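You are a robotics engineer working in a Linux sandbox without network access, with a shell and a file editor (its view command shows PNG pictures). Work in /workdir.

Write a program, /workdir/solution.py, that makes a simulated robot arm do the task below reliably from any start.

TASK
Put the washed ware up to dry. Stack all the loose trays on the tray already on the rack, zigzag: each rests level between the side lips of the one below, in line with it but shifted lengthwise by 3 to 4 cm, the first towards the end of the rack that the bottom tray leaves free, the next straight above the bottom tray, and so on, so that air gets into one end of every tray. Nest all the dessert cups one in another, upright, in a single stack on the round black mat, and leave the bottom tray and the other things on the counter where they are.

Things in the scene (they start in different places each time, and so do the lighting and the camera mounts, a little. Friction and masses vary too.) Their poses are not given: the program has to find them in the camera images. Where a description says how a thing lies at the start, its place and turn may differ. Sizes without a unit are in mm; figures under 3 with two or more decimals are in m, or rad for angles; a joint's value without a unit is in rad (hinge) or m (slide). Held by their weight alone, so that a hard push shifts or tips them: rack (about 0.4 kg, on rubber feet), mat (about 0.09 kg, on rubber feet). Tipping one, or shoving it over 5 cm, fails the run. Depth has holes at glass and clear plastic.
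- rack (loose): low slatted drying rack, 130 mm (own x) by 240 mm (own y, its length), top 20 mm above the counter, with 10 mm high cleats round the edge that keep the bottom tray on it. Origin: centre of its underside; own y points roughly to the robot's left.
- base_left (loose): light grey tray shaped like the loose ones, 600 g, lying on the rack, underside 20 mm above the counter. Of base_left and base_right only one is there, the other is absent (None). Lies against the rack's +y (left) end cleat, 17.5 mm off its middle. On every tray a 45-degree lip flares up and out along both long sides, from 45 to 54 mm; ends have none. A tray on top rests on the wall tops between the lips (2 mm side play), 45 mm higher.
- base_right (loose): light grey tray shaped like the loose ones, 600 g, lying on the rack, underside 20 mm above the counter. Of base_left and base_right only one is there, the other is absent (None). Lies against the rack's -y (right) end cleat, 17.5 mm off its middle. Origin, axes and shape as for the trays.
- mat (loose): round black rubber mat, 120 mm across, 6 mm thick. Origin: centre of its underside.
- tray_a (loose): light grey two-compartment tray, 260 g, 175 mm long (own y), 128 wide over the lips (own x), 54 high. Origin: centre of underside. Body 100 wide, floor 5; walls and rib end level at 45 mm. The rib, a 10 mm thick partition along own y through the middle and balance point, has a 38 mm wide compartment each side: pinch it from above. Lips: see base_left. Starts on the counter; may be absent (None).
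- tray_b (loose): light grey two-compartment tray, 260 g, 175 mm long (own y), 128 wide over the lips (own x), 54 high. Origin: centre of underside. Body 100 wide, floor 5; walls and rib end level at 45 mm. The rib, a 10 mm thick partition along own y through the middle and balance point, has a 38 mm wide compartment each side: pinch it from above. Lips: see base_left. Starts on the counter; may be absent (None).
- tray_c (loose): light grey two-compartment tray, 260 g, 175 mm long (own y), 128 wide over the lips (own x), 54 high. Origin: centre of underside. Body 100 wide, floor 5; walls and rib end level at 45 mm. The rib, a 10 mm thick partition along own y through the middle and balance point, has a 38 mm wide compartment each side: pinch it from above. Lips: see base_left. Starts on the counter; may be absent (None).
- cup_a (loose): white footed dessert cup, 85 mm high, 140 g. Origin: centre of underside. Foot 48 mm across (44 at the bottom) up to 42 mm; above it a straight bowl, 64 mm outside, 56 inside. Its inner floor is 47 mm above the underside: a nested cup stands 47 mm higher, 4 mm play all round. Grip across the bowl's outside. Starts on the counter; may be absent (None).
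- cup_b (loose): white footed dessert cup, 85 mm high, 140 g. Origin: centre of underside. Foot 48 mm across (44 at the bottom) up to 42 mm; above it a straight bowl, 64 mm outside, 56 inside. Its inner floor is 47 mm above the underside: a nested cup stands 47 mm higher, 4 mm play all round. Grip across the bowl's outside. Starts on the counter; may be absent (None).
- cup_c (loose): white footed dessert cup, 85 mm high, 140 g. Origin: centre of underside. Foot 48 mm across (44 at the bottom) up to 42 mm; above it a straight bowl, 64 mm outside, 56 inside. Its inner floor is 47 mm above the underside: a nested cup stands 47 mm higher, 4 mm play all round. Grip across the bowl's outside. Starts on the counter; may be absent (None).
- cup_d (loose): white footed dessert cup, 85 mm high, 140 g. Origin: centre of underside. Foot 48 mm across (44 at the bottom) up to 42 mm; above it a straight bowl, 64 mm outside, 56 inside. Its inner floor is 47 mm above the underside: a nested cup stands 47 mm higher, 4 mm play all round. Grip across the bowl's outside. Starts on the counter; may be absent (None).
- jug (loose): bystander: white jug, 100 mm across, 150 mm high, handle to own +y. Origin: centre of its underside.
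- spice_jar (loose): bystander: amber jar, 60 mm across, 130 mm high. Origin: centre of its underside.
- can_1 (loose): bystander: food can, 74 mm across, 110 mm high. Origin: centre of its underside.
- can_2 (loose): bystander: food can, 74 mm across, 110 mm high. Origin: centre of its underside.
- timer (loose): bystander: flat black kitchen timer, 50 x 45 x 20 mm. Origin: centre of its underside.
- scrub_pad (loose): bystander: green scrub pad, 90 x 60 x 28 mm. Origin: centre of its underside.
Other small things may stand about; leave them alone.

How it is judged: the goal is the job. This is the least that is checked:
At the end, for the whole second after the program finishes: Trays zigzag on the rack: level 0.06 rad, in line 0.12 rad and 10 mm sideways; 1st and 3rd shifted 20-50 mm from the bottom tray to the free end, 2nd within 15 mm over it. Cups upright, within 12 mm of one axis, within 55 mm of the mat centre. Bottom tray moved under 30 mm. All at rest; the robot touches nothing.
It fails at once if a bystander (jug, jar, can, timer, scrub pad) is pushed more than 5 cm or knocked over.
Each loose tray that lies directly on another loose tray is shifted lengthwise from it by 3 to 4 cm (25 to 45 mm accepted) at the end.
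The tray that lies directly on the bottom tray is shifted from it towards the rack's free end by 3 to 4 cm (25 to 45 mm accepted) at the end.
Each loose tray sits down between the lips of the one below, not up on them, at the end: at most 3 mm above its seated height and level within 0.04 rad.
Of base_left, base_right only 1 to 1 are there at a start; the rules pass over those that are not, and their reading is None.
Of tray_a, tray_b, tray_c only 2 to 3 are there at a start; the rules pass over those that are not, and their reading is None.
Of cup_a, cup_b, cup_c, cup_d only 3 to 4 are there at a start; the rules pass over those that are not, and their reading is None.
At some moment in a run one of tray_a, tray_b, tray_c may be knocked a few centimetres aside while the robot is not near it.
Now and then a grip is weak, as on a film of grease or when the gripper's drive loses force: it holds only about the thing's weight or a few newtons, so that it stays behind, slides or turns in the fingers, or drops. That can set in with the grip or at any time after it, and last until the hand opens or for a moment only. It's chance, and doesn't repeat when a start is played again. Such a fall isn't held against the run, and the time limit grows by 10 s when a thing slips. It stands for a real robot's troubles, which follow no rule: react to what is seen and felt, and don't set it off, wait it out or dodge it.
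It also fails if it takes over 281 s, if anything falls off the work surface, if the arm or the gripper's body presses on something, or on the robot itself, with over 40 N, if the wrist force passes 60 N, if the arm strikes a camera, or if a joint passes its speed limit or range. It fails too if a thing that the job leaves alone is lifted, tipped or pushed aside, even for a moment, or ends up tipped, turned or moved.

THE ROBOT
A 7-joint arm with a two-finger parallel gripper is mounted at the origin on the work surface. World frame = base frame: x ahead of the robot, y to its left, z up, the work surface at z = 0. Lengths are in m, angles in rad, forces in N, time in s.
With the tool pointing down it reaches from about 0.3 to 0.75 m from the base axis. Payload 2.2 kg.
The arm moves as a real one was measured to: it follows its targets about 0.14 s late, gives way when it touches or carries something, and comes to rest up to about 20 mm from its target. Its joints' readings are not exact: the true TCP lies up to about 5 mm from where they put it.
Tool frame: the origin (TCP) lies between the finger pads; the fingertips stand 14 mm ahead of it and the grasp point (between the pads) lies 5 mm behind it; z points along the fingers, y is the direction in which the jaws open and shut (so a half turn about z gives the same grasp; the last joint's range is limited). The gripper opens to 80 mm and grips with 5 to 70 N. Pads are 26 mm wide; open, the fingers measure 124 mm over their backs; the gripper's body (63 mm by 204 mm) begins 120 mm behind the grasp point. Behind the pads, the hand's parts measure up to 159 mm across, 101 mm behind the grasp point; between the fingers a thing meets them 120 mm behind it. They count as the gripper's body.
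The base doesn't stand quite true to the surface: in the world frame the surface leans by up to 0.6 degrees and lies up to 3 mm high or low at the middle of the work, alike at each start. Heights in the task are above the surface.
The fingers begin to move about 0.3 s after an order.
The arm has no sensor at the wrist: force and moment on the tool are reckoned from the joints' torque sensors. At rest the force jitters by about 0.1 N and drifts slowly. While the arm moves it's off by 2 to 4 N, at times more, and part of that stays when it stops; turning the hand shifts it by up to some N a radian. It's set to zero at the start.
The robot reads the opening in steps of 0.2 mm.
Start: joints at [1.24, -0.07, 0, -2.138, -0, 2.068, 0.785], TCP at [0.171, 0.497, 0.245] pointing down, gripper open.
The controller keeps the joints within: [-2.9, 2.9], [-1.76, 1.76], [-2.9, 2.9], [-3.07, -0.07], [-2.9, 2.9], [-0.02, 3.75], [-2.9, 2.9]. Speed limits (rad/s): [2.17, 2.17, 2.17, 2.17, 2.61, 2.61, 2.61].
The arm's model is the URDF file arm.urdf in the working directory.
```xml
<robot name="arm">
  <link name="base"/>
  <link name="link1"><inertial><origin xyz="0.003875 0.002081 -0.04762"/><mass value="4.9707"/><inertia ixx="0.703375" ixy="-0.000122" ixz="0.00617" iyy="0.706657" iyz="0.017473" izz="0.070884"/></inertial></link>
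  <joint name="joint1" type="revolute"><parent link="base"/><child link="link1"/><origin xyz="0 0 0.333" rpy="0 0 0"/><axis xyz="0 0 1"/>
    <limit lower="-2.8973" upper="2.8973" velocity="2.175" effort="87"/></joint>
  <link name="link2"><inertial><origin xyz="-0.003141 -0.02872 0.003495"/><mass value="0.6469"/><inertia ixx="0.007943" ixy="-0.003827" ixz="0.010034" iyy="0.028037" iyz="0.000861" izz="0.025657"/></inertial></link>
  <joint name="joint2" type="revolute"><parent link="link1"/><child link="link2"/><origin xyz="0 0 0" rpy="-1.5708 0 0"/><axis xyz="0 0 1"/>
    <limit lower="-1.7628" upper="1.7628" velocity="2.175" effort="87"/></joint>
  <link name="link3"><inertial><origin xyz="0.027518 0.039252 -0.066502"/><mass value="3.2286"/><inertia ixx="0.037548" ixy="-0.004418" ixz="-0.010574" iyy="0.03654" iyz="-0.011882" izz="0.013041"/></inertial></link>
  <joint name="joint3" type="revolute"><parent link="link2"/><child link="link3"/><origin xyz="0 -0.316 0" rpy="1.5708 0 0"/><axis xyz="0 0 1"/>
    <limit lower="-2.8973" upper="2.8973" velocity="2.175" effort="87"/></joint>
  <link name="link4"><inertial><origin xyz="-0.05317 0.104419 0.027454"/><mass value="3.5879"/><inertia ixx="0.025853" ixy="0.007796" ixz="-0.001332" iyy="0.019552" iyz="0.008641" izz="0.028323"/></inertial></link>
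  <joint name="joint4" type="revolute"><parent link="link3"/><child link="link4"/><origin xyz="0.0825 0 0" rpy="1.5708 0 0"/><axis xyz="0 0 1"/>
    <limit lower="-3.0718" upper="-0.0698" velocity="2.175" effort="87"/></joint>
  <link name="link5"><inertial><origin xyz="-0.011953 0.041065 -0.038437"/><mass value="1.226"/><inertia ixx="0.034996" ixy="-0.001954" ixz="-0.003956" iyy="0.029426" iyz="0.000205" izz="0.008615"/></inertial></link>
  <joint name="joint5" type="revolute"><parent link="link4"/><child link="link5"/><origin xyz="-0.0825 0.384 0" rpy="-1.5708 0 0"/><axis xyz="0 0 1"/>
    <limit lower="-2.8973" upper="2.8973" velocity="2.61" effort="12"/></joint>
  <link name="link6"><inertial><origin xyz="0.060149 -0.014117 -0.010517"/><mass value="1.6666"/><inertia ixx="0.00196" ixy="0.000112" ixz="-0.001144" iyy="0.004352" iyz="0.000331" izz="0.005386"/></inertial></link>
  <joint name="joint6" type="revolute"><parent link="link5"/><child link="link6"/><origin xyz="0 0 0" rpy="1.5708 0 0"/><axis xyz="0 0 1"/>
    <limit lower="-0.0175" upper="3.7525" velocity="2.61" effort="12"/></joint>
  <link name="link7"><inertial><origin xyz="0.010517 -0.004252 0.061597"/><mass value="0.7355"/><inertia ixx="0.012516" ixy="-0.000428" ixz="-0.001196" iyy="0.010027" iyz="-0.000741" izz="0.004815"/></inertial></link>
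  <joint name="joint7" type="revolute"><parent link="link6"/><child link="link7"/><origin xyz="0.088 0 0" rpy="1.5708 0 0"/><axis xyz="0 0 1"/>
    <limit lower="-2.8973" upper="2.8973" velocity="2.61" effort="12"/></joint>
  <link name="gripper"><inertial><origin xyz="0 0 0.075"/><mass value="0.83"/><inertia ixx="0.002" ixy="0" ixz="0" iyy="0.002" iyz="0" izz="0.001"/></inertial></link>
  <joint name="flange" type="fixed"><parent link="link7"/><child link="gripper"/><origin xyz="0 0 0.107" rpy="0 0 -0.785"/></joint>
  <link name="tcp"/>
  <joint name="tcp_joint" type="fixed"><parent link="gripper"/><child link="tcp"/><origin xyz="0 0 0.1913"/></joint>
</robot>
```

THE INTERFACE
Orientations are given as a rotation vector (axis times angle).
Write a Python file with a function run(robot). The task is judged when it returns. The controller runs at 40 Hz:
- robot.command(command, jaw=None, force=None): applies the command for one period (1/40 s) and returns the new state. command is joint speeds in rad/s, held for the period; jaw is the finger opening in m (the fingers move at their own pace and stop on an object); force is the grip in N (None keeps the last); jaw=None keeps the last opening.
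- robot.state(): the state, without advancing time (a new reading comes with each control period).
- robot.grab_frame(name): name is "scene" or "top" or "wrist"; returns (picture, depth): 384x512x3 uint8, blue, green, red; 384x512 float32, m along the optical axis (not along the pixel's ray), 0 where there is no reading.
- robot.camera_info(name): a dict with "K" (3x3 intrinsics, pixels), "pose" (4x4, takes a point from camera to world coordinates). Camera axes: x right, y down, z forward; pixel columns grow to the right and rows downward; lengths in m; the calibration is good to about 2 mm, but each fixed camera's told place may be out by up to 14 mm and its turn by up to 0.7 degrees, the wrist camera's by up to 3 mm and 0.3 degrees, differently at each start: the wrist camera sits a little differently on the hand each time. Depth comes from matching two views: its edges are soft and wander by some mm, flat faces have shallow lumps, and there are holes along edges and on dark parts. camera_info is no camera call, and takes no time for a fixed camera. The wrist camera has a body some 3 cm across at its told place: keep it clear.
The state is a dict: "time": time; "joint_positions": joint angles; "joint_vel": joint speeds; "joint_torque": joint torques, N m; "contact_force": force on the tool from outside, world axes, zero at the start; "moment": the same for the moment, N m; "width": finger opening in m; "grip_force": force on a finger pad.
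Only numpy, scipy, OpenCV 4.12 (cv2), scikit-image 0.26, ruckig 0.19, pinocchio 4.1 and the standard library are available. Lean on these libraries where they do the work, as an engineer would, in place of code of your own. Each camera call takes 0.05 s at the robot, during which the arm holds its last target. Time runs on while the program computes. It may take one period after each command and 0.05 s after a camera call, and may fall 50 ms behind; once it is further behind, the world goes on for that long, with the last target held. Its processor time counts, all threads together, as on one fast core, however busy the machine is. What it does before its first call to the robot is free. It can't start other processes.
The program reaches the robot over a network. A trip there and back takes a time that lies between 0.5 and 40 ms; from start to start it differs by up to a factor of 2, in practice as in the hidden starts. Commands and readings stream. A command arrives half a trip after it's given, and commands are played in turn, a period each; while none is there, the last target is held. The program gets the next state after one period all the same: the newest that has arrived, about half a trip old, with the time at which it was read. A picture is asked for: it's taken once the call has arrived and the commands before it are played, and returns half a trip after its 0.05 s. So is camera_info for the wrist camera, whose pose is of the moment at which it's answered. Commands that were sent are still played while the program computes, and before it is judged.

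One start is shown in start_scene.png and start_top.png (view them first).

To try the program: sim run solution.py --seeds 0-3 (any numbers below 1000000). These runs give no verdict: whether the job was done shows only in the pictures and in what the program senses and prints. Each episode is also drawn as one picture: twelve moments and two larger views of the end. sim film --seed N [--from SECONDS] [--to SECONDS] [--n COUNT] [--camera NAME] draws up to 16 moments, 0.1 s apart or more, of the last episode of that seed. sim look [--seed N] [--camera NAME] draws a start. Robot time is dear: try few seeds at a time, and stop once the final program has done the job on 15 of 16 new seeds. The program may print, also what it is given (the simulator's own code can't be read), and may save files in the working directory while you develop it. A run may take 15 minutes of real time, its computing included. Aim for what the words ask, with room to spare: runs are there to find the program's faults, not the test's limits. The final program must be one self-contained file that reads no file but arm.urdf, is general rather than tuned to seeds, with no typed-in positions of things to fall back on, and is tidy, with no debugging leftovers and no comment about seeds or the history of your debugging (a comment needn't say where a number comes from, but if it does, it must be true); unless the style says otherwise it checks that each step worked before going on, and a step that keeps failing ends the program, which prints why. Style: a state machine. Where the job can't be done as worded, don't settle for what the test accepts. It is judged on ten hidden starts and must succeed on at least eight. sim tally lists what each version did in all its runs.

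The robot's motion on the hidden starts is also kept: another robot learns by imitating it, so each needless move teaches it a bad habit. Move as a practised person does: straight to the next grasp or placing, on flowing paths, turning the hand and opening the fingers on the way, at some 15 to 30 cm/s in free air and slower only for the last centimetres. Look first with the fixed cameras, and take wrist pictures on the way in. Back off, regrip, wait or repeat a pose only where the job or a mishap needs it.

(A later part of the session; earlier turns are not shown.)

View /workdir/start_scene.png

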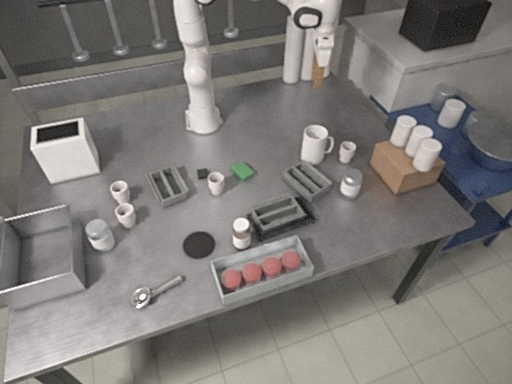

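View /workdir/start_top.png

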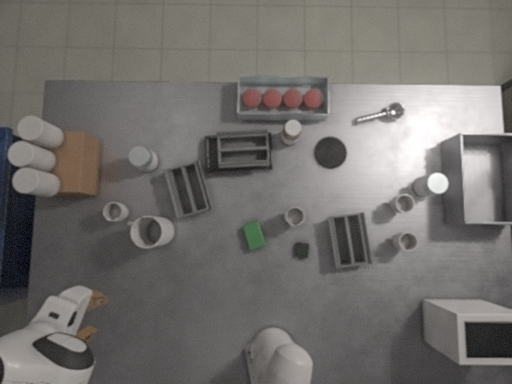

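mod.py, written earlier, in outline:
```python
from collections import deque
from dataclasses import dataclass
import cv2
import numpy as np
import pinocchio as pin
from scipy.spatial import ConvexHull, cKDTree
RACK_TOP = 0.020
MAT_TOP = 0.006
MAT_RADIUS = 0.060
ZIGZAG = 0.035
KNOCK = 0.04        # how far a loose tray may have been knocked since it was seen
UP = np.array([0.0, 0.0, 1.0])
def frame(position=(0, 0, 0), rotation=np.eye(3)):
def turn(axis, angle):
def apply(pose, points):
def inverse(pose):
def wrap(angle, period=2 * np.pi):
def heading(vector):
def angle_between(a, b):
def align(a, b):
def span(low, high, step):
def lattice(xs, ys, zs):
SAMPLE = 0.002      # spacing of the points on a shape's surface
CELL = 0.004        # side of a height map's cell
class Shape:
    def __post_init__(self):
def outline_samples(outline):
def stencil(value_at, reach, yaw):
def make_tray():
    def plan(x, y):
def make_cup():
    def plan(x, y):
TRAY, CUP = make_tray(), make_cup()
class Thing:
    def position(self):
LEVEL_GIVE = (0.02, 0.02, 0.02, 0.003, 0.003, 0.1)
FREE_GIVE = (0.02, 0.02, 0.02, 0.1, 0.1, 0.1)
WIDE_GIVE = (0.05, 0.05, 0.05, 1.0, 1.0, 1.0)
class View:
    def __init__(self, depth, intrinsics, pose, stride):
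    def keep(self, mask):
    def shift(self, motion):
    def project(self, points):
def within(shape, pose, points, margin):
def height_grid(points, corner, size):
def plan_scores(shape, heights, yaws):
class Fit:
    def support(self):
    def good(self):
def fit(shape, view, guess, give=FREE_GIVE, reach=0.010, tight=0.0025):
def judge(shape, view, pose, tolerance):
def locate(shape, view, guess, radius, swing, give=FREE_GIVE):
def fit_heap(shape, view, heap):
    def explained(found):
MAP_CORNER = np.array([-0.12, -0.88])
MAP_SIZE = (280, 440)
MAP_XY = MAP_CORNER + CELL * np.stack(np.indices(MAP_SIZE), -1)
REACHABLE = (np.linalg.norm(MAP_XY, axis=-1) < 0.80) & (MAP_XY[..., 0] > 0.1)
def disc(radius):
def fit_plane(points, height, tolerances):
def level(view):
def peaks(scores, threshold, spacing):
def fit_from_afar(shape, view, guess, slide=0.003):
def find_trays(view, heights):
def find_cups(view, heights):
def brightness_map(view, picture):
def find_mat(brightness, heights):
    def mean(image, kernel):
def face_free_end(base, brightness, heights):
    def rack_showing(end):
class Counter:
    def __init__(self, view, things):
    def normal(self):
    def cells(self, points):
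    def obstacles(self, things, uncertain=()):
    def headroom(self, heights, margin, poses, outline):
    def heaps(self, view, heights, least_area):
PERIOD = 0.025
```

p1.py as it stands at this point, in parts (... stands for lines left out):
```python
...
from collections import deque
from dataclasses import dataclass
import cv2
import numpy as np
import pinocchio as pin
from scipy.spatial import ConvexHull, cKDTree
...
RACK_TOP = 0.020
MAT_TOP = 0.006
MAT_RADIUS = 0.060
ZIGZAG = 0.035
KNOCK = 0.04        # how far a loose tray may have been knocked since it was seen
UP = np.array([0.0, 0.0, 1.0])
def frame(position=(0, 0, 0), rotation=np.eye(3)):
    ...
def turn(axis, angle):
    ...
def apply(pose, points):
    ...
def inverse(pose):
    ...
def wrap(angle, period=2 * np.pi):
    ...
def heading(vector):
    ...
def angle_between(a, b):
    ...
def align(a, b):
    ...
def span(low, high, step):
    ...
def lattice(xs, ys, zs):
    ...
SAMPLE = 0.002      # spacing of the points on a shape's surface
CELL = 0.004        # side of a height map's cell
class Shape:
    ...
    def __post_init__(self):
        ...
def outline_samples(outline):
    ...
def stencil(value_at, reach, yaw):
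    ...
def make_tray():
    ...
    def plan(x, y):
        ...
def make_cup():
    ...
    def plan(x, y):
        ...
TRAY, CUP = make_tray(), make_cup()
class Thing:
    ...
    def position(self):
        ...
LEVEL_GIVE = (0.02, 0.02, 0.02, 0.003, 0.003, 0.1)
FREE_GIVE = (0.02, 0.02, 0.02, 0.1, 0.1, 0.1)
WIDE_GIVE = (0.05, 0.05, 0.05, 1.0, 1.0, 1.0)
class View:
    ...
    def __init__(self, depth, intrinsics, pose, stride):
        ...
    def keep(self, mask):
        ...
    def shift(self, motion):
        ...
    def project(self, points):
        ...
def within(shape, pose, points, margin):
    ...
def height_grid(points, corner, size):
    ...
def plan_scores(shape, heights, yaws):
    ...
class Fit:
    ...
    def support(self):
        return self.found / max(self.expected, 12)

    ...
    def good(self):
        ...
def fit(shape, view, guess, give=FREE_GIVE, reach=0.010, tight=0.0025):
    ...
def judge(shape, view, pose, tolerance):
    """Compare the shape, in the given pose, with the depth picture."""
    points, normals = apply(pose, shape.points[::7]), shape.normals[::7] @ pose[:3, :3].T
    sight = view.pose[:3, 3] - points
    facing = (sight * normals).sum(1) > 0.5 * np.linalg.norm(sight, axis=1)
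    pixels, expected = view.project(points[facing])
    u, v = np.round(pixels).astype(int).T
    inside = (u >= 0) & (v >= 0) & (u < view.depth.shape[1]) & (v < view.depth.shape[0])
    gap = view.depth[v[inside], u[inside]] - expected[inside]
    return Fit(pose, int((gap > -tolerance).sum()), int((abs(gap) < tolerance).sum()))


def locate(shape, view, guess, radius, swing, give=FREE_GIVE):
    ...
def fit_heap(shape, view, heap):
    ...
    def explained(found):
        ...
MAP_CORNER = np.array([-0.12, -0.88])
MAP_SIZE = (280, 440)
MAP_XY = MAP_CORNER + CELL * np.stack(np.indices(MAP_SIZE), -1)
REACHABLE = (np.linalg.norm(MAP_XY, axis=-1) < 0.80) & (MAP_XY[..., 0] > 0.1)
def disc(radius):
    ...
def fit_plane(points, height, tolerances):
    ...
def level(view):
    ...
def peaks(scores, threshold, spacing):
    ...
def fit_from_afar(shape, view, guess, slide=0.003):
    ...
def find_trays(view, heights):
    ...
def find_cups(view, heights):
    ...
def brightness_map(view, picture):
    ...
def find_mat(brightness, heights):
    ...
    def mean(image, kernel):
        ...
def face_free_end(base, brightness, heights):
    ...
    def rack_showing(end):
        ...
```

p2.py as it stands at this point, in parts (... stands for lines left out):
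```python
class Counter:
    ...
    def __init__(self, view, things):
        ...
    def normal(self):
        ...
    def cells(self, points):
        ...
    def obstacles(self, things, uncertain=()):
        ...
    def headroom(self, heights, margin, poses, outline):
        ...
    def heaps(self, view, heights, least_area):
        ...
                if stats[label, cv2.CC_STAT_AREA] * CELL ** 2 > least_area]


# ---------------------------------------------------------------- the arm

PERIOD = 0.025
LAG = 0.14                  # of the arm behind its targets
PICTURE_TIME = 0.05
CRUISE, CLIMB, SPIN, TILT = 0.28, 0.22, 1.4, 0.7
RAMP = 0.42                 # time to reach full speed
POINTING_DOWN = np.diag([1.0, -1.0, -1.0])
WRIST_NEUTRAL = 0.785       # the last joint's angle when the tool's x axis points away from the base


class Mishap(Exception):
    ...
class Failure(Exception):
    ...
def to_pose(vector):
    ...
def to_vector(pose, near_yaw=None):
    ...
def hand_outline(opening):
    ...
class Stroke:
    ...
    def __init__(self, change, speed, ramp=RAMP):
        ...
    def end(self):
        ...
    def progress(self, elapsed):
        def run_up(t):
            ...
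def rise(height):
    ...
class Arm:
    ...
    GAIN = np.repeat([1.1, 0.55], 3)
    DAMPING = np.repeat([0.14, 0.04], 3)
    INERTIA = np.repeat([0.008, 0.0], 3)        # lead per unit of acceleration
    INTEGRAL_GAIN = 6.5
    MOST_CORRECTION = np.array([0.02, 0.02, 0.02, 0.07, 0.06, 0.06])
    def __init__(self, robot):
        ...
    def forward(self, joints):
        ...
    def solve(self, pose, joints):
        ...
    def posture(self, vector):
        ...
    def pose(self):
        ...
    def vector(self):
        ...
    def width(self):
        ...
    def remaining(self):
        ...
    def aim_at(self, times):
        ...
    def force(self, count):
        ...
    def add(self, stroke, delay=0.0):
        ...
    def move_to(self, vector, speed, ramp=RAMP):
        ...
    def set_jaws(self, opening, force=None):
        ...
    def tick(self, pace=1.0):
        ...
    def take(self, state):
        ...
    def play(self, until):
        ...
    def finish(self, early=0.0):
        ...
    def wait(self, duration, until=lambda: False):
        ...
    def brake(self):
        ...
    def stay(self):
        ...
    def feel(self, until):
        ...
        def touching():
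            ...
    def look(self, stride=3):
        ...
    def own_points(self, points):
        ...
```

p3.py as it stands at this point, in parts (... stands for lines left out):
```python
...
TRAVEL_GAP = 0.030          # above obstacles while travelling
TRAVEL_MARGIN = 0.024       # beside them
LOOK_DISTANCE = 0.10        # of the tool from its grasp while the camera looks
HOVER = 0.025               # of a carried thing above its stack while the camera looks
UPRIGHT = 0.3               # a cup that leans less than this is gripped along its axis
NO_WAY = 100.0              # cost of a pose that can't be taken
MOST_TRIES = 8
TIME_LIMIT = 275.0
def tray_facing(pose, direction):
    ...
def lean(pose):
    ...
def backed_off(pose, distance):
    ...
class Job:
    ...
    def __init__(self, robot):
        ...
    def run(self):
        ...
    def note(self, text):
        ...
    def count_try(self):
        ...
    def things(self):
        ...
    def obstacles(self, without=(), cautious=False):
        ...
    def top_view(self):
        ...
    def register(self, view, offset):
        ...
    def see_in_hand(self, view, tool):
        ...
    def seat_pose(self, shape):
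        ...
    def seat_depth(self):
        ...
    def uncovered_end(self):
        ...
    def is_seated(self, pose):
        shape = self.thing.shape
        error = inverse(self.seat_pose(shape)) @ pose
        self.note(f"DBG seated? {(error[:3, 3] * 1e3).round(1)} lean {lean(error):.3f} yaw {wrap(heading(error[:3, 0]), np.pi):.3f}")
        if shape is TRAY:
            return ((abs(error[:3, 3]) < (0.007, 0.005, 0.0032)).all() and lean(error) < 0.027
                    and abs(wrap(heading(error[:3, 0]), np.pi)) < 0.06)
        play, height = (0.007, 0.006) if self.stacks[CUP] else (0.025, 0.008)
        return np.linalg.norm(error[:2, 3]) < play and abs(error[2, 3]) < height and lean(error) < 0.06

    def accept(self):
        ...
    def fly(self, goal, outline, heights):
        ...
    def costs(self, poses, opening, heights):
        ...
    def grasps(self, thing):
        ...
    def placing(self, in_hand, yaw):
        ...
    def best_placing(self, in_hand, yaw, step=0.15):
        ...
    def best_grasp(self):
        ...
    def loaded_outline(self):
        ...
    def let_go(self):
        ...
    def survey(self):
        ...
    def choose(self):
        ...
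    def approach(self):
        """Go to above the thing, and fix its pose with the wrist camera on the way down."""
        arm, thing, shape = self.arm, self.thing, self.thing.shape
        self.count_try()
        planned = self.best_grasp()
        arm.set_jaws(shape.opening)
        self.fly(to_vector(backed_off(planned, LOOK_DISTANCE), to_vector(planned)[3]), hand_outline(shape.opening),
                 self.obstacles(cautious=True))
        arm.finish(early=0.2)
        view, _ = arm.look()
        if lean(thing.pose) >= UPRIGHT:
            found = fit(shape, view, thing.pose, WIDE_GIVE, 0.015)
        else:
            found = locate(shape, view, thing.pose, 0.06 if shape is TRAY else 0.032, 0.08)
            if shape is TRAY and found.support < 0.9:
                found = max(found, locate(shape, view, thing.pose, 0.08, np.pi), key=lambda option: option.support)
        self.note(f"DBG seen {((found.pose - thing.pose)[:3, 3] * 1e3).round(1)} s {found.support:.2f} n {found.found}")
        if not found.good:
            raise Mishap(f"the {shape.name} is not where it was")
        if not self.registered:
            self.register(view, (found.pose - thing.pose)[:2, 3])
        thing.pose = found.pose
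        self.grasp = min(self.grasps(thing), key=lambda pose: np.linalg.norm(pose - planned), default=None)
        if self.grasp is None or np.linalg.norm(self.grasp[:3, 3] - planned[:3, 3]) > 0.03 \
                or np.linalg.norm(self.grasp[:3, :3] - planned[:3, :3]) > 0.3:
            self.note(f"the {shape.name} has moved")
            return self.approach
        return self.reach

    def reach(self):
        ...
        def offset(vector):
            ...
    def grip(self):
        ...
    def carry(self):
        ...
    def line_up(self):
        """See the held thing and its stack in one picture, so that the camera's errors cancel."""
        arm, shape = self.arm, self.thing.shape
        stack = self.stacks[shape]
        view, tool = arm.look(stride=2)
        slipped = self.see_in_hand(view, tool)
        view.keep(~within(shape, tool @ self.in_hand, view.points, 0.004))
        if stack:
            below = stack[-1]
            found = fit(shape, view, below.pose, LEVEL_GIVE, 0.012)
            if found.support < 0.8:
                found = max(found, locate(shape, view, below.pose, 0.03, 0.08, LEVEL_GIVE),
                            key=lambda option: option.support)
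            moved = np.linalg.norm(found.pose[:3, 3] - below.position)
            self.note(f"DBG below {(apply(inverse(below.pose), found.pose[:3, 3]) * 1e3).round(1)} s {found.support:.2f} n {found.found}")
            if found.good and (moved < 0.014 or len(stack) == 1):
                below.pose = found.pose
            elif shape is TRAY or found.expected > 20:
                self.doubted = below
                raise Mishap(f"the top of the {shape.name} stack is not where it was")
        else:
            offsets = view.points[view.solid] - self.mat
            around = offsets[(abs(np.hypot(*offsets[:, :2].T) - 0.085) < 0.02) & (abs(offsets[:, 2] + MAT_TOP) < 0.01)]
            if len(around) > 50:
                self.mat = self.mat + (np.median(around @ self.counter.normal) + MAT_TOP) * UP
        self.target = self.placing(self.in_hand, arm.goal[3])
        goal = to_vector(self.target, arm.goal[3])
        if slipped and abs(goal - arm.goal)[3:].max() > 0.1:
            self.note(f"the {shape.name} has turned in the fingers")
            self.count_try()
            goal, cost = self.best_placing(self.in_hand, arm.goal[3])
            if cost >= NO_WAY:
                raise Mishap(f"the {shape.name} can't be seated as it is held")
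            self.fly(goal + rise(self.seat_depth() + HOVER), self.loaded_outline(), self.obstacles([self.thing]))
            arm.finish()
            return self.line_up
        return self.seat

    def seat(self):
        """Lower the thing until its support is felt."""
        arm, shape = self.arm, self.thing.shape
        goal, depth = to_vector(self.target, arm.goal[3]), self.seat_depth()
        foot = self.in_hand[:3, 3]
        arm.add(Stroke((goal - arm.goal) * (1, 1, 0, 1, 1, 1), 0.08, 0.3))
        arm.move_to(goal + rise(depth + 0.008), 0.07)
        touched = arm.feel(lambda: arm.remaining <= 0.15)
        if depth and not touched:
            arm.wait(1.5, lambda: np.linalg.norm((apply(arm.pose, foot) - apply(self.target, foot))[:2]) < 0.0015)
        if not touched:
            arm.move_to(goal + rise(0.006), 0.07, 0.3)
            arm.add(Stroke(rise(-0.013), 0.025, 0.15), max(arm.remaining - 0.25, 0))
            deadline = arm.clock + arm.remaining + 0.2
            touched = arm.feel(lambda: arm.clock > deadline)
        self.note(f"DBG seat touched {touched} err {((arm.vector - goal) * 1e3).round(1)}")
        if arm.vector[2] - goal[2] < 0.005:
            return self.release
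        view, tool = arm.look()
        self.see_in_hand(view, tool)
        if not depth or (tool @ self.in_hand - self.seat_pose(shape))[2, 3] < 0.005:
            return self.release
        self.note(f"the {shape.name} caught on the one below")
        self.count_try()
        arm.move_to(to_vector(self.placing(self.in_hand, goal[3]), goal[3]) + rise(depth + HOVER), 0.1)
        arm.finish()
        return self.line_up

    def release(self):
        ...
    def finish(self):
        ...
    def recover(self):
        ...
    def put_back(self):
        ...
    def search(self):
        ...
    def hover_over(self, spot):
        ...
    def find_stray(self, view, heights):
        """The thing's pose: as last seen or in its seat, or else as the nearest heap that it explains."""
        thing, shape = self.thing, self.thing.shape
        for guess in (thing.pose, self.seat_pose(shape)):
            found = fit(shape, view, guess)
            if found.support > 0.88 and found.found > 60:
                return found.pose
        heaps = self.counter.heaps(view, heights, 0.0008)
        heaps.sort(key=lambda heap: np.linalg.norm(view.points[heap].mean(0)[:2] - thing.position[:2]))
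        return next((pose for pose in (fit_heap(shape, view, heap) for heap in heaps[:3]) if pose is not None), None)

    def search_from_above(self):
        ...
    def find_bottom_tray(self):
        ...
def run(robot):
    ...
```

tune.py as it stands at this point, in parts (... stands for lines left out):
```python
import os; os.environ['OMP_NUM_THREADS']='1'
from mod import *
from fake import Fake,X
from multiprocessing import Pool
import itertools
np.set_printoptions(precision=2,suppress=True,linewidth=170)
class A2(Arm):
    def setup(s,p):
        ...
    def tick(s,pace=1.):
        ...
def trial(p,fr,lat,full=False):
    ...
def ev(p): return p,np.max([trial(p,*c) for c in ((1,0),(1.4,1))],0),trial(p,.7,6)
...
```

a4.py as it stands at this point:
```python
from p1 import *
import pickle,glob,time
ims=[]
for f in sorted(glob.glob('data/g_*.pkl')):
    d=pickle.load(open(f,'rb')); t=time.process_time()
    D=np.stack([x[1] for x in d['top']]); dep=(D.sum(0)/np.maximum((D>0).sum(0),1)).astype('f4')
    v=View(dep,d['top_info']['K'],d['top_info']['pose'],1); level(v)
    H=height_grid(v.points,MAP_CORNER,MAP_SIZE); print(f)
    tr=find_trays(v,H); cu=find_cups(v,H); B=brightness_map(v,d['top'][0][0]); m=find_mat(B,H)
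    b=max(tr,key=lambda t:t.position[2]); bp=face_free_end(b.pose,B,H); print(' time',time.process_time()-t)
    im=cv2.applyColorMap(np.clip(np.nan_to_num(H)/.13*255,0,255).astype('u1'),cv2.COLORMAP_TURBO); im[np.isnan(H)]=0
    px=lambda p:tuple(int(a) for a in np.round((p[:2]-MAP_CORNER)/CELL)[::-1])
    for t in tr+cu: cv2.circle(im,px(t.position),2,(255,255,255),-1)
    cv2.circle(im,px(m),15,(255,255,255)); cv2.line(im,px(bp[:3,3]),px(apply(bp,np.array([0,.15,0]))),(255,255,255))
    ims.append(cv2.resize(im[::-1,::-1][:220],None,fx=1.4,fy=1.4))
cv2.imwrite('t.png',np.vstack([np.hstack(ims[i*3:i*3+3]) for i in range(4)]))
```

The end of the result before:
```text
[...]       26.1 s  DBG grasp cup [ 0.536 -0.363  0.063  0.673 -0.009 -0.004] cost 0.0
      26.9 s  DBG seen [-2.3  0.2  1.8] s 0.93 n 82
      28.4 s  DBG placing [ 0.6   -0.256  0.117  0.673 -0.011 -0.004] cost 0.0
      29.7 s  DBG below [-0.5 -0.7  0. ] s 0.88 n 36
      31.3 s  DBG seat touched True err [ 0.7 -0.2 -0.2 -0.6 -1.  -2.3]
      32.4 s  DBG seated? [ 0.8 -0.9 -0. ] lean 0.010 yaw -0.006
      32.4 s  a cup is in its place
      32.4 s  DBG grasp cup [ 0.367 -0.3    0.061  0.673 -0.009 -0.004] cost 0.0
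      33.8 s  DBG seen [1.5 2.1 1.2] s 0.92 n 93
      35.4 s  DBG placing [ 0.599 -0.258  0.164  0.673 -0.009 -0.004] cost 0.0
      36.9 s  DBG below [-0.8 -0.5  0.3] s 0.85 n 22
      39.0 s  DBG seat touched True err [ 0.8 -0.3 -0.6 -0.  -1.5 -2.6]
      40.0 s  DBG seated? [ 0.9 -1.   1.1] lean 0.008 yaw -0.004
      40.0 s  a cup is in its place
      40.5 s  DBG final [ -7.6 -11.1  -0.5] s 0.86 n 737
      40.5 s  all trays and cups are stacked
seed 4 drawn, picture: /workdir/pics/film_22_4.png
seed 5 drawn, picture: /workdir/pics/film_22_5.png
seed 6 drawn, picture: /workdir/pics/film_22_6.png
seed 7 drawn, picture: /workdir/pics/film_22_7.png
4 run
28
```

```bash
cd /workdir; cat > ed.py <<'E'
def edit(fn,*pairs):
    s=open(fn).read()
    for a,b in pairs:
        assert a in s,a
        s=s.replace(a,b)
    open(fn,'w').write(s)
E
python3 - <<'E'
from ed import edit
edit('p1.py',("    points, normals = apply(pose, shape.points[::7]), shape.normals[::7] @ pose[:3, :3].T","    stride = 7 if shape is TRAY else 1\n    points, normals = apply(pose, shape.points[::stride]), shape.normals[::stride] @ pose[:3, :3].T"),("max(self.expected, 12)","max(self.expected, 30)"))
edit('p2.py',("PICTURE_TIME = 0.05\n","PICTURE_TIME = 0.056        # from a picture's exposure to the reading that follows it\n"))
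edit('p3.py',("else 0.032, 0.08","else 0.04, 0.08"),("0.005, 0.0032","0.005, 0.004"),("found.expected > 20:","found.expected > 120:"),("found.found > 60","found.found > 250"),("[:2]) < 0.0015)","[:2]) < 0.0025)"))
E
cat p1.py p2.py p3.py > mod.py; cat > a7.py <<'E'
import os; os.environ['OMP_NUM_THREADS']='1'
from mod import *
import pickle,glob
ims=[]
for f in sorted(glob.glob('data/g_*.pkl')):
    d=pickle.load(open(f,'rb'))
    class R:
        i=0
        def state(s): return d['state']
        def camera_info(s,n): return d[n+'_info']
        def grab_frame(s,n): s.i+=1; return d[n][s.i%3]
    j=Job(R()); j.note=lambda t:None
    try: j.survey()
    except Failure as e: print(f,e); continue
    v,p=j.top_view(); H=height_grid(v.points,MAP_CORNER,MAP_SIZE); B=brightness_map(v,p)
    sc,_=plan_scores(TRAY,H-.01,list(TRAY.stencils)); sc2,_=plan_scores(CUP,H,[0.])
    cs=[]
    for t in j.loose:
        j.thing=t; cs.append(j.costs(j.grasps(t),t.shape.opening,j.obstacles([t]))[1].min())
    print(f[-9:],sum(t.shape is TRAY for t in j.loose),sum(t.shape is CUP for t in j.loose),'T',np.round([sc[c] for c in peaks(sc,.36,.11)],2),'C',np.round([sc2[c] for c in peaks(sc2,.45,.06)],2),'cost',np.round(cs,1))
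    im=p.copy(); px=lambda P:tuple(int(a) for a in v.project(np.array([P]))[0][0])
    for t in j.things: cv2.circle(im,px(t.position+.05*UP),4,(0,0,255) if t.shape is CUP else (255,0,0),-1)
    cv2.circle(im,px(j.mat),4,(0,255,0),-1); cv2.circle(im,px(apply(j.stacks[TRAY][0].pose,np.array([0,.12,0]))),3,(0,255,255),-1)
    ims.append(im[105:300,70:470])
ims=ims[12:]; ims+=[ims[0]*0]*(-len(ims)%4)
cv2.imwrite('t.png',np.vstack([np.hstack(ims[i:i+4]) for i in range(0,len(ims),4)]))
E
python3 a7.py
cat > hook.py <<'E'

def HOOK(r):
    rng=np.random.default_rng(); job=r.job; plan={'at':None,'n':0}
    carry=job.carry; cmd=r.command
    def carry2():
        p=PT if job.thing.shape is TRAY else PC
        if plan['n']<3 and job.thing.tries<=1 and rng.random()<p:
            d=np.linalg.norm(job.thing.position[:2]-job.seat_pose(job.thing.shape)[:2,3])
            plan['at']=job.arm.state['time']+rng.uniform(.3,.9+d/.28); plan['n']+=1; print('   INDUCE drop at %.1f'%(plan['at']+.3))
        return carry()
    job.carry=carry2
    def command(c,jaw=None,force=None):
        t=job.arm.state['time']
        if plan['at'] and plan['at']<t<plan['at']+.25 and jaw==0: jaw=job.thing.shape.grip_width+.005
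        return cmd(c,jaw,force)
    r.command=command
PT,PC=.4,.55
E
cat mod.py rec.py hook.py > devh.py; sim run devh.py --seeds 8-11 > o.txt; grep -v "DBG\|peaks\|printed" o.txt
```

View /workdir/t.png

```text
09357.pkl 3 3 T [0.78 0.54 0.54 0.51] C [0.73 0.68 0.66] cost [0. 0. 0. 0. 0. 0.]
10733.pkl 2 4 T [0.78 0.59 0.55] C [0.88 0.73 0.66 0.65] cost [0. 0. 0. 0. 0. 0.]
46158.pkl 2 3 T [0.77 0.54 0.5 ] C [0.94 0.76 0.68 0.46] cost [0. 0. 0. 0. 0.]
47984.pkl 3 3 T [0.78 0.6  0.54 0.54] C [0.71 0.7  0.66] cost [0. 0. 0. 0. 0. 0.]
48126.pkl 3 4 T [0.76 0.55 0.53 0.52] C [0.94 0.75 0.74 0.72] cost [0. 0. 0. 0. 0. 0. 0.]
48353.pkl 3 4 T [0.75 0.62 0.58 0.55 0.39] C [0.91 0.69 0.68 0.67] cost [0. 0. 0. 0. 0. 0. 0.]
63342.pkl 2 4 T [0.74 0.59 0.55] C [0.93 0.73 0.7  0.69 0.51] cost [0. 0. 0. 0. 0. 0.]
65290.pkl 2 4 T [0.75 0.56 0.52] C [0.93 0.77 0.7  0.69 0.52] cost [0.  0.  0.  0.  2.7 0. ]
66278.pkl 2 3 T [0.79 0.62 0.57] C [0.78 0.76 0.69] cost [0.  0.  0.  0.6 0. ]
68532.pkl 3 3 T [0.75 0.6  0.55 0.52] C [0.91 0.74 0.69] cost [0. 0. 0. 0. 0. 0.]
75450.pkl 2 3 T [0.78 0.6  0.55] C [0.91 0.75 0.74 0.49] cost [0. 0. 0. 0. 0.]
76918.pkl 3 3 T [0.79 0.58 0.56 0.52] C [0.86 0.71 0.67] cost [0.  0.  0.  0.  2.7 0. ]
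72818.pkl 2 4 T [0.81 0.61 0.58] C [0.93 0.77 0.7  0.69 0.45] cost [0. 0. 0. 0. 0. 0.]
73458.pkl 3 4 T [0.77 0.59 0.56 0.55] C [0.88 0.73 0.69 0.67] cost [0. 0. 0. 0. 0. 0. 0.]
73769.pkl 2 3 T [0.8  0.57 0.53] C [0.91 0.73 0.67] cost [0. 0. 0. 0. 0.]
73914.pkl 3 4 T [0.79 0.56 0.55 0.55] C [0.9  0.74 0.71 0.68] cost [0.  0.  0.  0.  0.6 0.  0.7]
84124.pkl 3 3 T [0.79 0.58 0.57 0.56] C [0.9  0.7  0.67] cost [0. 0. 0. 0. 0. 0.]
84778.pkl 3 4 T [0.77 0.6  0.59 0.56] C [0.92 0.78 0.69 0.68] cost [0. 0. 0. 0. 0. 0. 0.]
85761.pkl 3 4 T [0.77 0.57 0.57 0.54] C [0.93 0.8  0.7  0.69] cost [0.  0.  0.  0.  0.7 0.7 0. ]
87507.pkl 3 3 T [0.79 0.6  0.58 0.55] C [0.89 0.68 0.67] cost [0. 0. 0. 0. 0. 0.]
95598.pkl 3 3 T [0.77 0.59 0.58 0.54 0.37] C [0.93 0.76 0.66] cost [0. 0. 0. 0. 0. 0.]
96959.pkl 2 4 T [0.76 0.54 0.53 0.38] C [0.92 0.74 0.67 0.66] cost [0.  0.  0.  0.7 0.  0. ]
97807.pkl 2 3 T [0.76 0.58 0.56] C [0.89 0.82 0.75] cost [0. 0. 0. 0. 0.]
00553.pkl 2 3 T [0.76 0.56 0.52] C [0.93 0.73 0.72 0.46] cost [0. 0. 0. 0. 0.]
09532.pkl 3 4 T [0.79 0.63 0.57 0.54] C [0.93 0.75 0.69 0.68] cost [0. 0. 0. 0. 0. 0. 0.]
10401.pkl 3 3 T [0.8  0.56 0.54 0.54] C [0.78 0.71 0.68] cost [0. 0. 0. 0. 0. 0.]
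11211.pkl 3 3 T [0.79 0.57 0.56 0.56] C [0.92 0.74 0.67] cost [0.  0.  0.  0.  0.6 0. ]
12028.pkl 2 4 T [0.77 0.57 0.54] C [0.91 0.83 0.7  0.69] cost [0.  0.  0.  0.7 0.  0. ]
22756.pkl 2 3 T [0.83 0.57 0.57] C [0.77 0.74 0.68] cost [0. 0. 0. 0. 0.]
24478.pkl 3 3 T [0.76 0.57 0.56 0.5  0.41] C [0.89 0.69 0.64] cost [0. 0. 0. 0. 0. 0.]
24793.pkl 2 3 T [0.76 0.56 0.54] C [0.87 0.67 0.65] cost [0. 0. 0. 0. 0.]
26600.pkl 3 3 T [0.76 0.59 0.56 0.54] C [0.89 0.68 0.67] cost [0. 0. 0. 0. 0. 0.]
34892.pkl 3 3 T [0.75 0.54 0.54 0.53] C [0.9  0.7  0.69] cost [0.  0.  0.  0.  0.  0.6]
36072.pkl 2 4 T [0.78 0.6  0.54] C [0.86 0.79 0.78 0.65] cost [0. 0. 0. 0. 0. 0.]
38038.pkl 3 3 T [0.81 0.57 0.55 0.47] C [0.78 0.68 0.63] cost [0.  0.  0.  0.  0.7 0. ]
39791.pkl 3 3 T [0.79 0.57 0.52 0.52] C [0.87 0.73 0.65] cost [0. 0. 0. 0. 0. 0.]
47771.pkl 2 3 T [0.79 0.57 0.53] C [0.93 0.72 0.69] cost [0.  0.  0.  0.  0.7]
49103.pkl 3 4 T [0.78 0.55 0.55 0.52 0.37] C [0.91 0.75 0.69 0.68 0.48] cost [0.  0.  0.  0.  0.  0.6 0. ]
51041.pkl 3 3 T [0.8  0.55 0.55 0.52] C [0.93 0.79 0.67] cost [0. 0. 0. 0. 0. 0.]
52099.pkl 2 3 T [0.75 0.59 0.58] C [0.94 0.79 0.71] cost [0. 0. 0. 0. 0.]
seed 8: ran (61.5 s, 1.55 s of it while the program computed)
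    tag 19343739
       0.0 s  found 2 loose trays and 4 cups
       INDUCE drop at 5.8
       6.5 s  the grip was lost
       9.0 s  found the tray at [0.637 0.107 0.039], leaning 0.38 rad
      16.1 s  a tray is in its place
      18.1 s  the tray has moved
      25.7 s  a tray is in its place
       INDUCE drop at 29.6
      30.3 s  the grip was lost
      35.1 s  found the cup at [0.511 0.02  0.023], leaning 1.35 rad
      45.3 s  a cup is in its place
      52.1 s  a cup is in its place
       INDUCE drop at 56.6
      57.1 s  the cup is not seen in the fingers
      60.1 s  found the cup at [ 0.646 -0.33   0.033], leaning 1.54 rad
    Stopped: a cup lies where the hand can't pick it up
seed 9: ran (64.68 s, 1.64 s of it while the program computed)
    tag 19343397
       0.0 s  found 3 loose trays and 3 cups
       9.4 s  a tray is in its place
      17.8 s  a tray is in its place
       INDUCE drop at 22.6
      23.3 s  the grip was lost
      24.7 s  found the tray at [ 0.469 -0.234  0.004], leaning 0.08 rad
      32.1 s  a tray is in its place
       INDUCE drop at 37.2
      39.0 s  a cup is in its place
       INDUCE drop at 42.1
      42.2 s  the cup slips
      44.1 s  found the cup at [ 0.575 -0.429  0.002], leaning 0.02 rad
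      50.7 s  a cup is in its place
      62.3 s  a cup is in its place
      62.8 s  all trays and cups are stacked
seed 10: ran (48.92 s, 1.1 s of it while the program computed)
    tag 19343985
       0.0 s  found 2 loose trays and 3 cups
       9.0 s  a tray is in its place
       INDUCE drop at 14.9
      15.7 s  the grip was lost
      17.5 s  found the tray at [0.54  0.04  0.111], leaning 0.00 rad
      23.1 s  a tray is in its place
       INDUCE drop at 27.2
      29.1 s  a cup is in its place
      35.5 s  a cup is in its place
      46.7 s  a cup is in its place
      47.2 s  all trays and cups are stacked
seed 11: ran (61.48 s, 1.49 s of it while the program computed)
    tag 19344135
       0.0 s  found 3 loose trays and 3 cups
       INDUCE drop at 5.7
       5.6 s  the tray slips
       6.5 s  the grip was lost
       8.1 s  found the tray at [ 0.427  0.167 -0.   ], leaning 0.01 rad
      14.4 s  a tray is in its place
      22.6 s  a tray is in its place
      31.4 s  a tray is in its place
       INDUCE drop at 35.8
      36.6 s  the cup has turned in the fingers
      39.5 s  a cup is in its place
       INDUCE drop at 44.6
      45.4 s  the grip was lost
      47.6 s  found the cup at [ 0.646 -0.285  0.055], leaning 0.01 rad
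      47.6 s  a cup is in its place
      59.3 s  a cup is in its place
      59.8 s  all trays and cups are stacked
seed 8 drawn, picture: /workdir/pics/film_54_8.png
seed 9 drawn, picture: /workdir/pics/film_54_9.png
seed 10 drawn, picture: /workdir/pics/film_54_10.png
seed 11 drawn, picture: /workdir/pics/film_54_11.png
4 run
```

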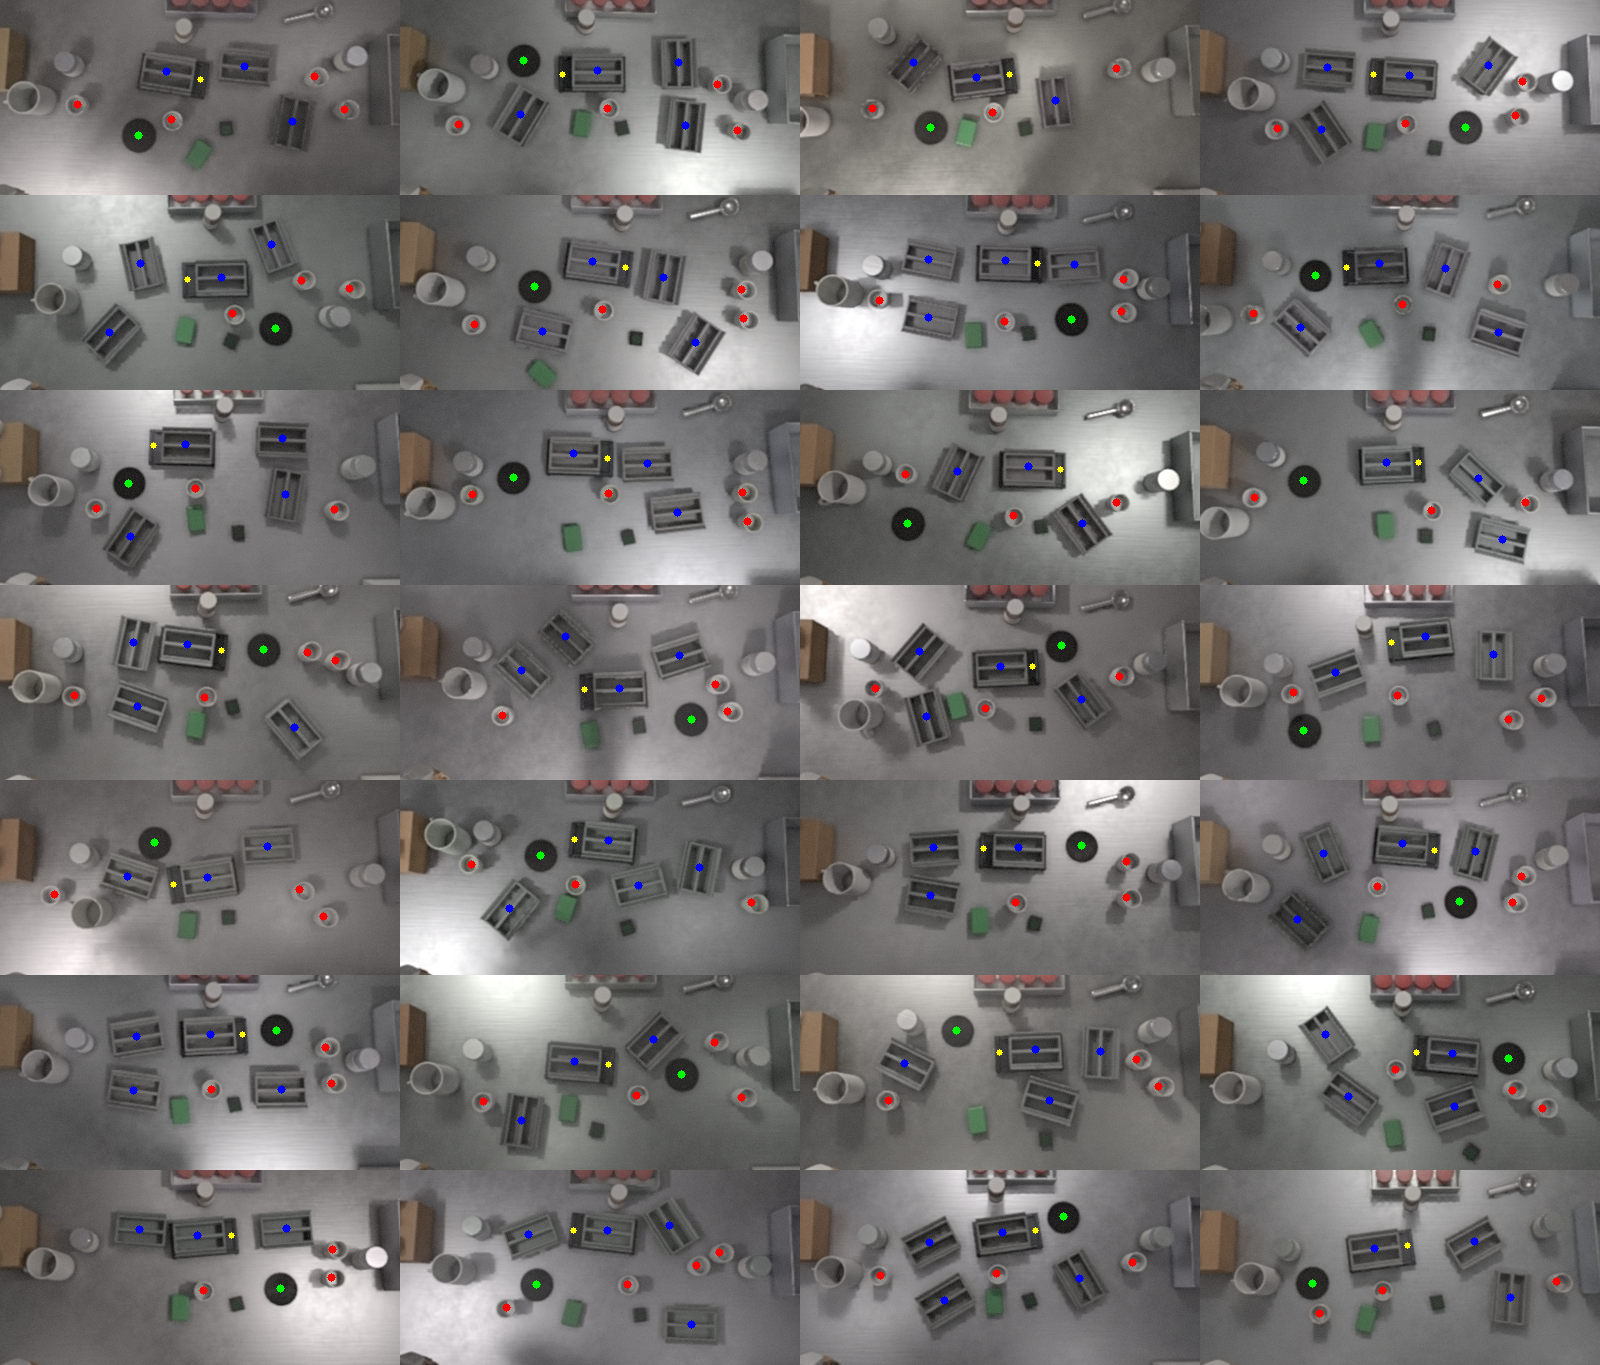

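```bash
cd /workdir; sed -n '/^seed 8: ran/,/^seed 9: ran/p' o.txt | cut -c1-170; grep peaks o.txt; sim film --seed 8 --from 29 --to 61 --n 16 --camera scene
```

View /workdir/pics/film_54_8.png

```text
seed 8: ran (61.5 s, 1.55 s of it while the program computed)
  peaks (forces smoothed over 0.04 s; joint_speed as a share of its limit): {'wrist_N': 7.78, 'joint_speed': 0.92}
  printed:
    tag 19343739
       0.0 s  found 2 loose trays and 4 cups
       0.0 s  DBG grasp tray [ 0.628  0.171  0.027  0.939 -0.    -0.   ] cost 1.0
       3.4 s  DBG seen [4.  5.8 4.6] s 0.97 n 615
       4.8 s  DBG grasp err [ 0.1 -0.1 -1.4  3.  -0.  -0.3] predicted [-0.  -0.1 25.6]
       INDUCE drop at 5.8
       4.8 s  DBG placing [ 6.250e-01 -8.800e-02  9.600e-02  1.645e+00  1.000e-03 -1.400e-02] cost 0.7
       5.4 s  DBG in hand [ 1.9 -0.8 26.8] ax [-0.002 -0.001 -1.   ] s 0.98 n 413 w 0.0079 f 40.0
       6.5 s  the grip was lost
       9.0 s  found the tray at [0.637 0.107 0.039], leaning 0.38 rad
       9.0 s  DBG seated? [ -25.4 -194.4  -30.8] lean 0.381 yaw -0.491
       9.0 s  DBG grasp tray [ 0.636  0.117  0.064  1.082  0.321 -0.213] cost 1.0
      10.3 s  DBG seen [0.8 1.9 1.4] s 0.96 n 606
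      11.8 s  DBG grasp err [ 0.3 -0.1 -0.9  0.2 -0.8 -0.9] predicted [-0.4 -0.1 26.2]
      11.8 s  DBG placing [ 6.250e-01 -8.800e-02  9.600e-02  1.642e+00  1.000e-03 -1.400e-02] cost 0.6
      12.3 s  DBG in hand [-0.4 -0.9 26.2] ax [-0.001  0.    -1.   ] s 0.98 n 411 w 0.0079 f 40.0
      13.7 s  DBG in hand [ 0.2 -0.9 26.3] ax [-0.001 -0.001 -1.   ] s 0.99 n 390 w 0.0079 f 40.0
      13.7 s  DBG below [-3.6 -3.2 -2.6] s 0.95 n 117
      15.0 s  DBG seat touched True err [ 0.5  1.3  0.  -0.9 -4.8 -2.4]
      16.1 s  DBG seated? [-1.1  0.5 -0.7] lean 0.003 yaw -0.000
      16.1 s  a tray is in its place
      16.1 s  DBG grasp tray [ 3.510e-01 -3.700e-01  2.800e-02  1.632e+00  1.000e-03 -1.300e-02] cost 3.1
      18.1 s  DBG seen [12.1 72.2 -0.5] s 0.96 n 759
      18.1 s  the tray has moved
      18.1 s  DBG grasp tray [ 0.363 -0.297  0.027  1.607  0.004 -0.009] cost 3.1
      18.9 s  DBG seen [ 0.7 -1.4 -0.4] s 0.96 n 590
      20.4 s  DBG grasp err [ 0.4 -0.5 -1.6  0.5 -0.3  0. ] predicted [ 0.5 -0.4 25.4]
      20.4 s  DBG placing [ 0.626 -0.05   0.137 -1.485 -0.002  0.013] cost 3.1
      20.9 s  DBG in hand [ 3.1 -0.9 25.3] ax [ 0.001  0.001 -1.   ] s 0.98 n 412 w 0.0079 f 40.0
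      23.6 s  DBG in hand [ 3.4 -0.5 25.4] ax [ 0.002 -0.001 -1.   ] s 0.98 n 409 w 0.0089 f 19.7
      23.6 s  DBG below [-1.9 -1.8  0.9] s 0.94 n 78
      24.6 s  DBG seat touched True err [-0.2 -0.4  4.5  0.7 -2.4  0.9]
      25.7 s  DBG seated? [-0.5 -1.1  0.6] lean 0.004 yaw -0.005
      25.7 s  a tray is in its place
      25.7 s  DBG grasp cup [ 0.48   0.051  0.065 -1.122 -0.006  0.012] cost 0.4
      26.9 s  DBG seen [ 2.9  1.  -1.4] s 0.93 n 631
      28.5 s  DBG grasp err [ 0.5  0.  -1.3 -0.5 -0.9 -0.1] predicted [-0.2  0.5 60.7]
       INDUCE drop at 29.6
      28.5 s  DBG placing [ 0.615 -0.35   0.071 -1.123 -0.007  0.012] cost 0.0
      29.0 s  DBG in hand [-0.9 -1.2 60.6] ax [ 0.003  0.008 -1.   ] s 0.96 n 836 w 0.0612 f 30.3
      30.3 s  the grip was lost
      35.1 s  found the cup at [0.511 0.02  0.023], leaning 1.35 rad
      35.1 s  DBG seated? [-105.1  370.    14. ] lean 1.344 yaw -0.722
      35.1 s  DBG grasp cup [0.508 0.08  0.037 1.62  0.9   0.   ] cost 4.2
      37.9 s  DBG seen [ 0.5 -0.8  1.4] s 0.94 n 645
      39.4 s  DBG grasp err [-0.3 -0.4 -0.4  0.3 -0.9  0.2] predicted [-26.6   0.3  55.2]
      39.4 s  DBG placing [ 0.615 -0.35   0.072  1.637 -0.452 -0.015] cost 0.0
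      40.1 s  DBG in hand [-26.   -0.8  55.3] ax [ 0.431  0.001 -0.902] s 0.97 n 761 w 0.0606 f 30.0
      43.2 s  DBG in hand [-26.1  -0.8  55.4] ax [ 0.433  0.002 -0.901] s 0.97 n 769 w 0.0606 f 30.0
      44.2 s  DBG seat touched True err [0.1 0.2 0.1 0.9 3.9 1.5]
      45.3 s  DBG seated? [-0.1 -0.3 -1. ] lean 0.005 yaw -1.202
      45.3 s  a cup is in its place
      45.3 s  DBG grasp cup [ 0.492 -0.305  0.065  1.72   0.002 -0.013] cost 0.1
      46.2 s  DBG seen [13.6  1.5 -1.4] s 0.93 n 643
      48.0 s  DBG grasp err [ 0.9 -0.4 -1.8 -2.5 -0.9 -0.5] predicted [ 0.5 -0.9 60.2]
      48.0 s  DBG placing [ 0.614 -0.351  0.114  1.721  0.002 -0.014] cost 0.0
      48.6 s  DBG in hand [ 1.3 -1.  60.5] ax [ 0.007  0.001 -1.   ] s 0.98 n 819 w 0.0612 f 30.4
      49.3 s  DBG in hand [ 1.  -1.  60.6] ax [ 0.011  0.002 -1.   ] s 0.98 n 803 w 0.0612 f 30.3
      49.3 s  DBG below [-0.8 -0.2  2.6] s 0.89 n 129
      51.0 s  DBG seat touched True err [-0.1 -0.1 -0.7  0.1  0.4 -1.2]
      52.1 s  DBG seated? [-0.4 -0.3 -1.7] lean 0.008 yaw 1.202
      52.1 s  a cup is in its place
      52.1 s  DBG grasp cup [ 0.459 -0.532  0.065  0.823 -0.009 -0.01 ] cost 1.6
      53.5 s  DBG seen [12.1  1.1 -1.4] s 0.92 n 633
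      55.1 s  DBG grasp err [ 0.2 -0.5 -1.  -0.   0.3 -0.8] predicted [ 0.2 -0.5 61. ]
       INDUCE drop at 56.6
      55.1 s  DBG placing [ 0.614 -0.351  0.163  0.823 -0.009 -0.011] cost 0.0
      55.6 s  DBG in hand [-0.7 -1.1 61. ] ax [ 0.013  0.002 -1.   ] s 0.97 n 809 w 0.0606 f 30.0
      57.1 s  the cup is not seen in the fingers
      60.1 s  found the cup at [ 0.646 -0.33   0.033], leaning 1.54 rad
      60.1 s  DBG seated? [ 29.6  21.3 -69.2] lean 1.550 yaw -0.740
      60.1 s  DBG grasp cup [ 0.7   -0.297  0.034  0.548  0.3    0.   ] cost 100.3
    Stopped: a cup lies where the hand can't pick it up
seed 9: ran (64.68 s, 1.64 s of it while the program computed)
  peaks (forces smoothed over 0.04 s; joint_speed as a share of its limit): {'wrist_N': 7.78, 'joint_speed': 0.92}
  peaks (forces smoothed over 0.04 s; joint_speed as a share of its limit): {'wrist_N': 7.33, 'joint_speed': 0.65}
  peaks (forces smoothed over 0.04 s; joint_speed as a share of its limit): {'wrist_N': 8.3, 'joint_speed': 0.69}
  peaks (forces smoothed over 0.04 s; joint_speed as a share of its limit): {'wrist_N': 6.32, 'joint_speed': 0.69}
picture: /workdir/pics/part_0_8.png
```

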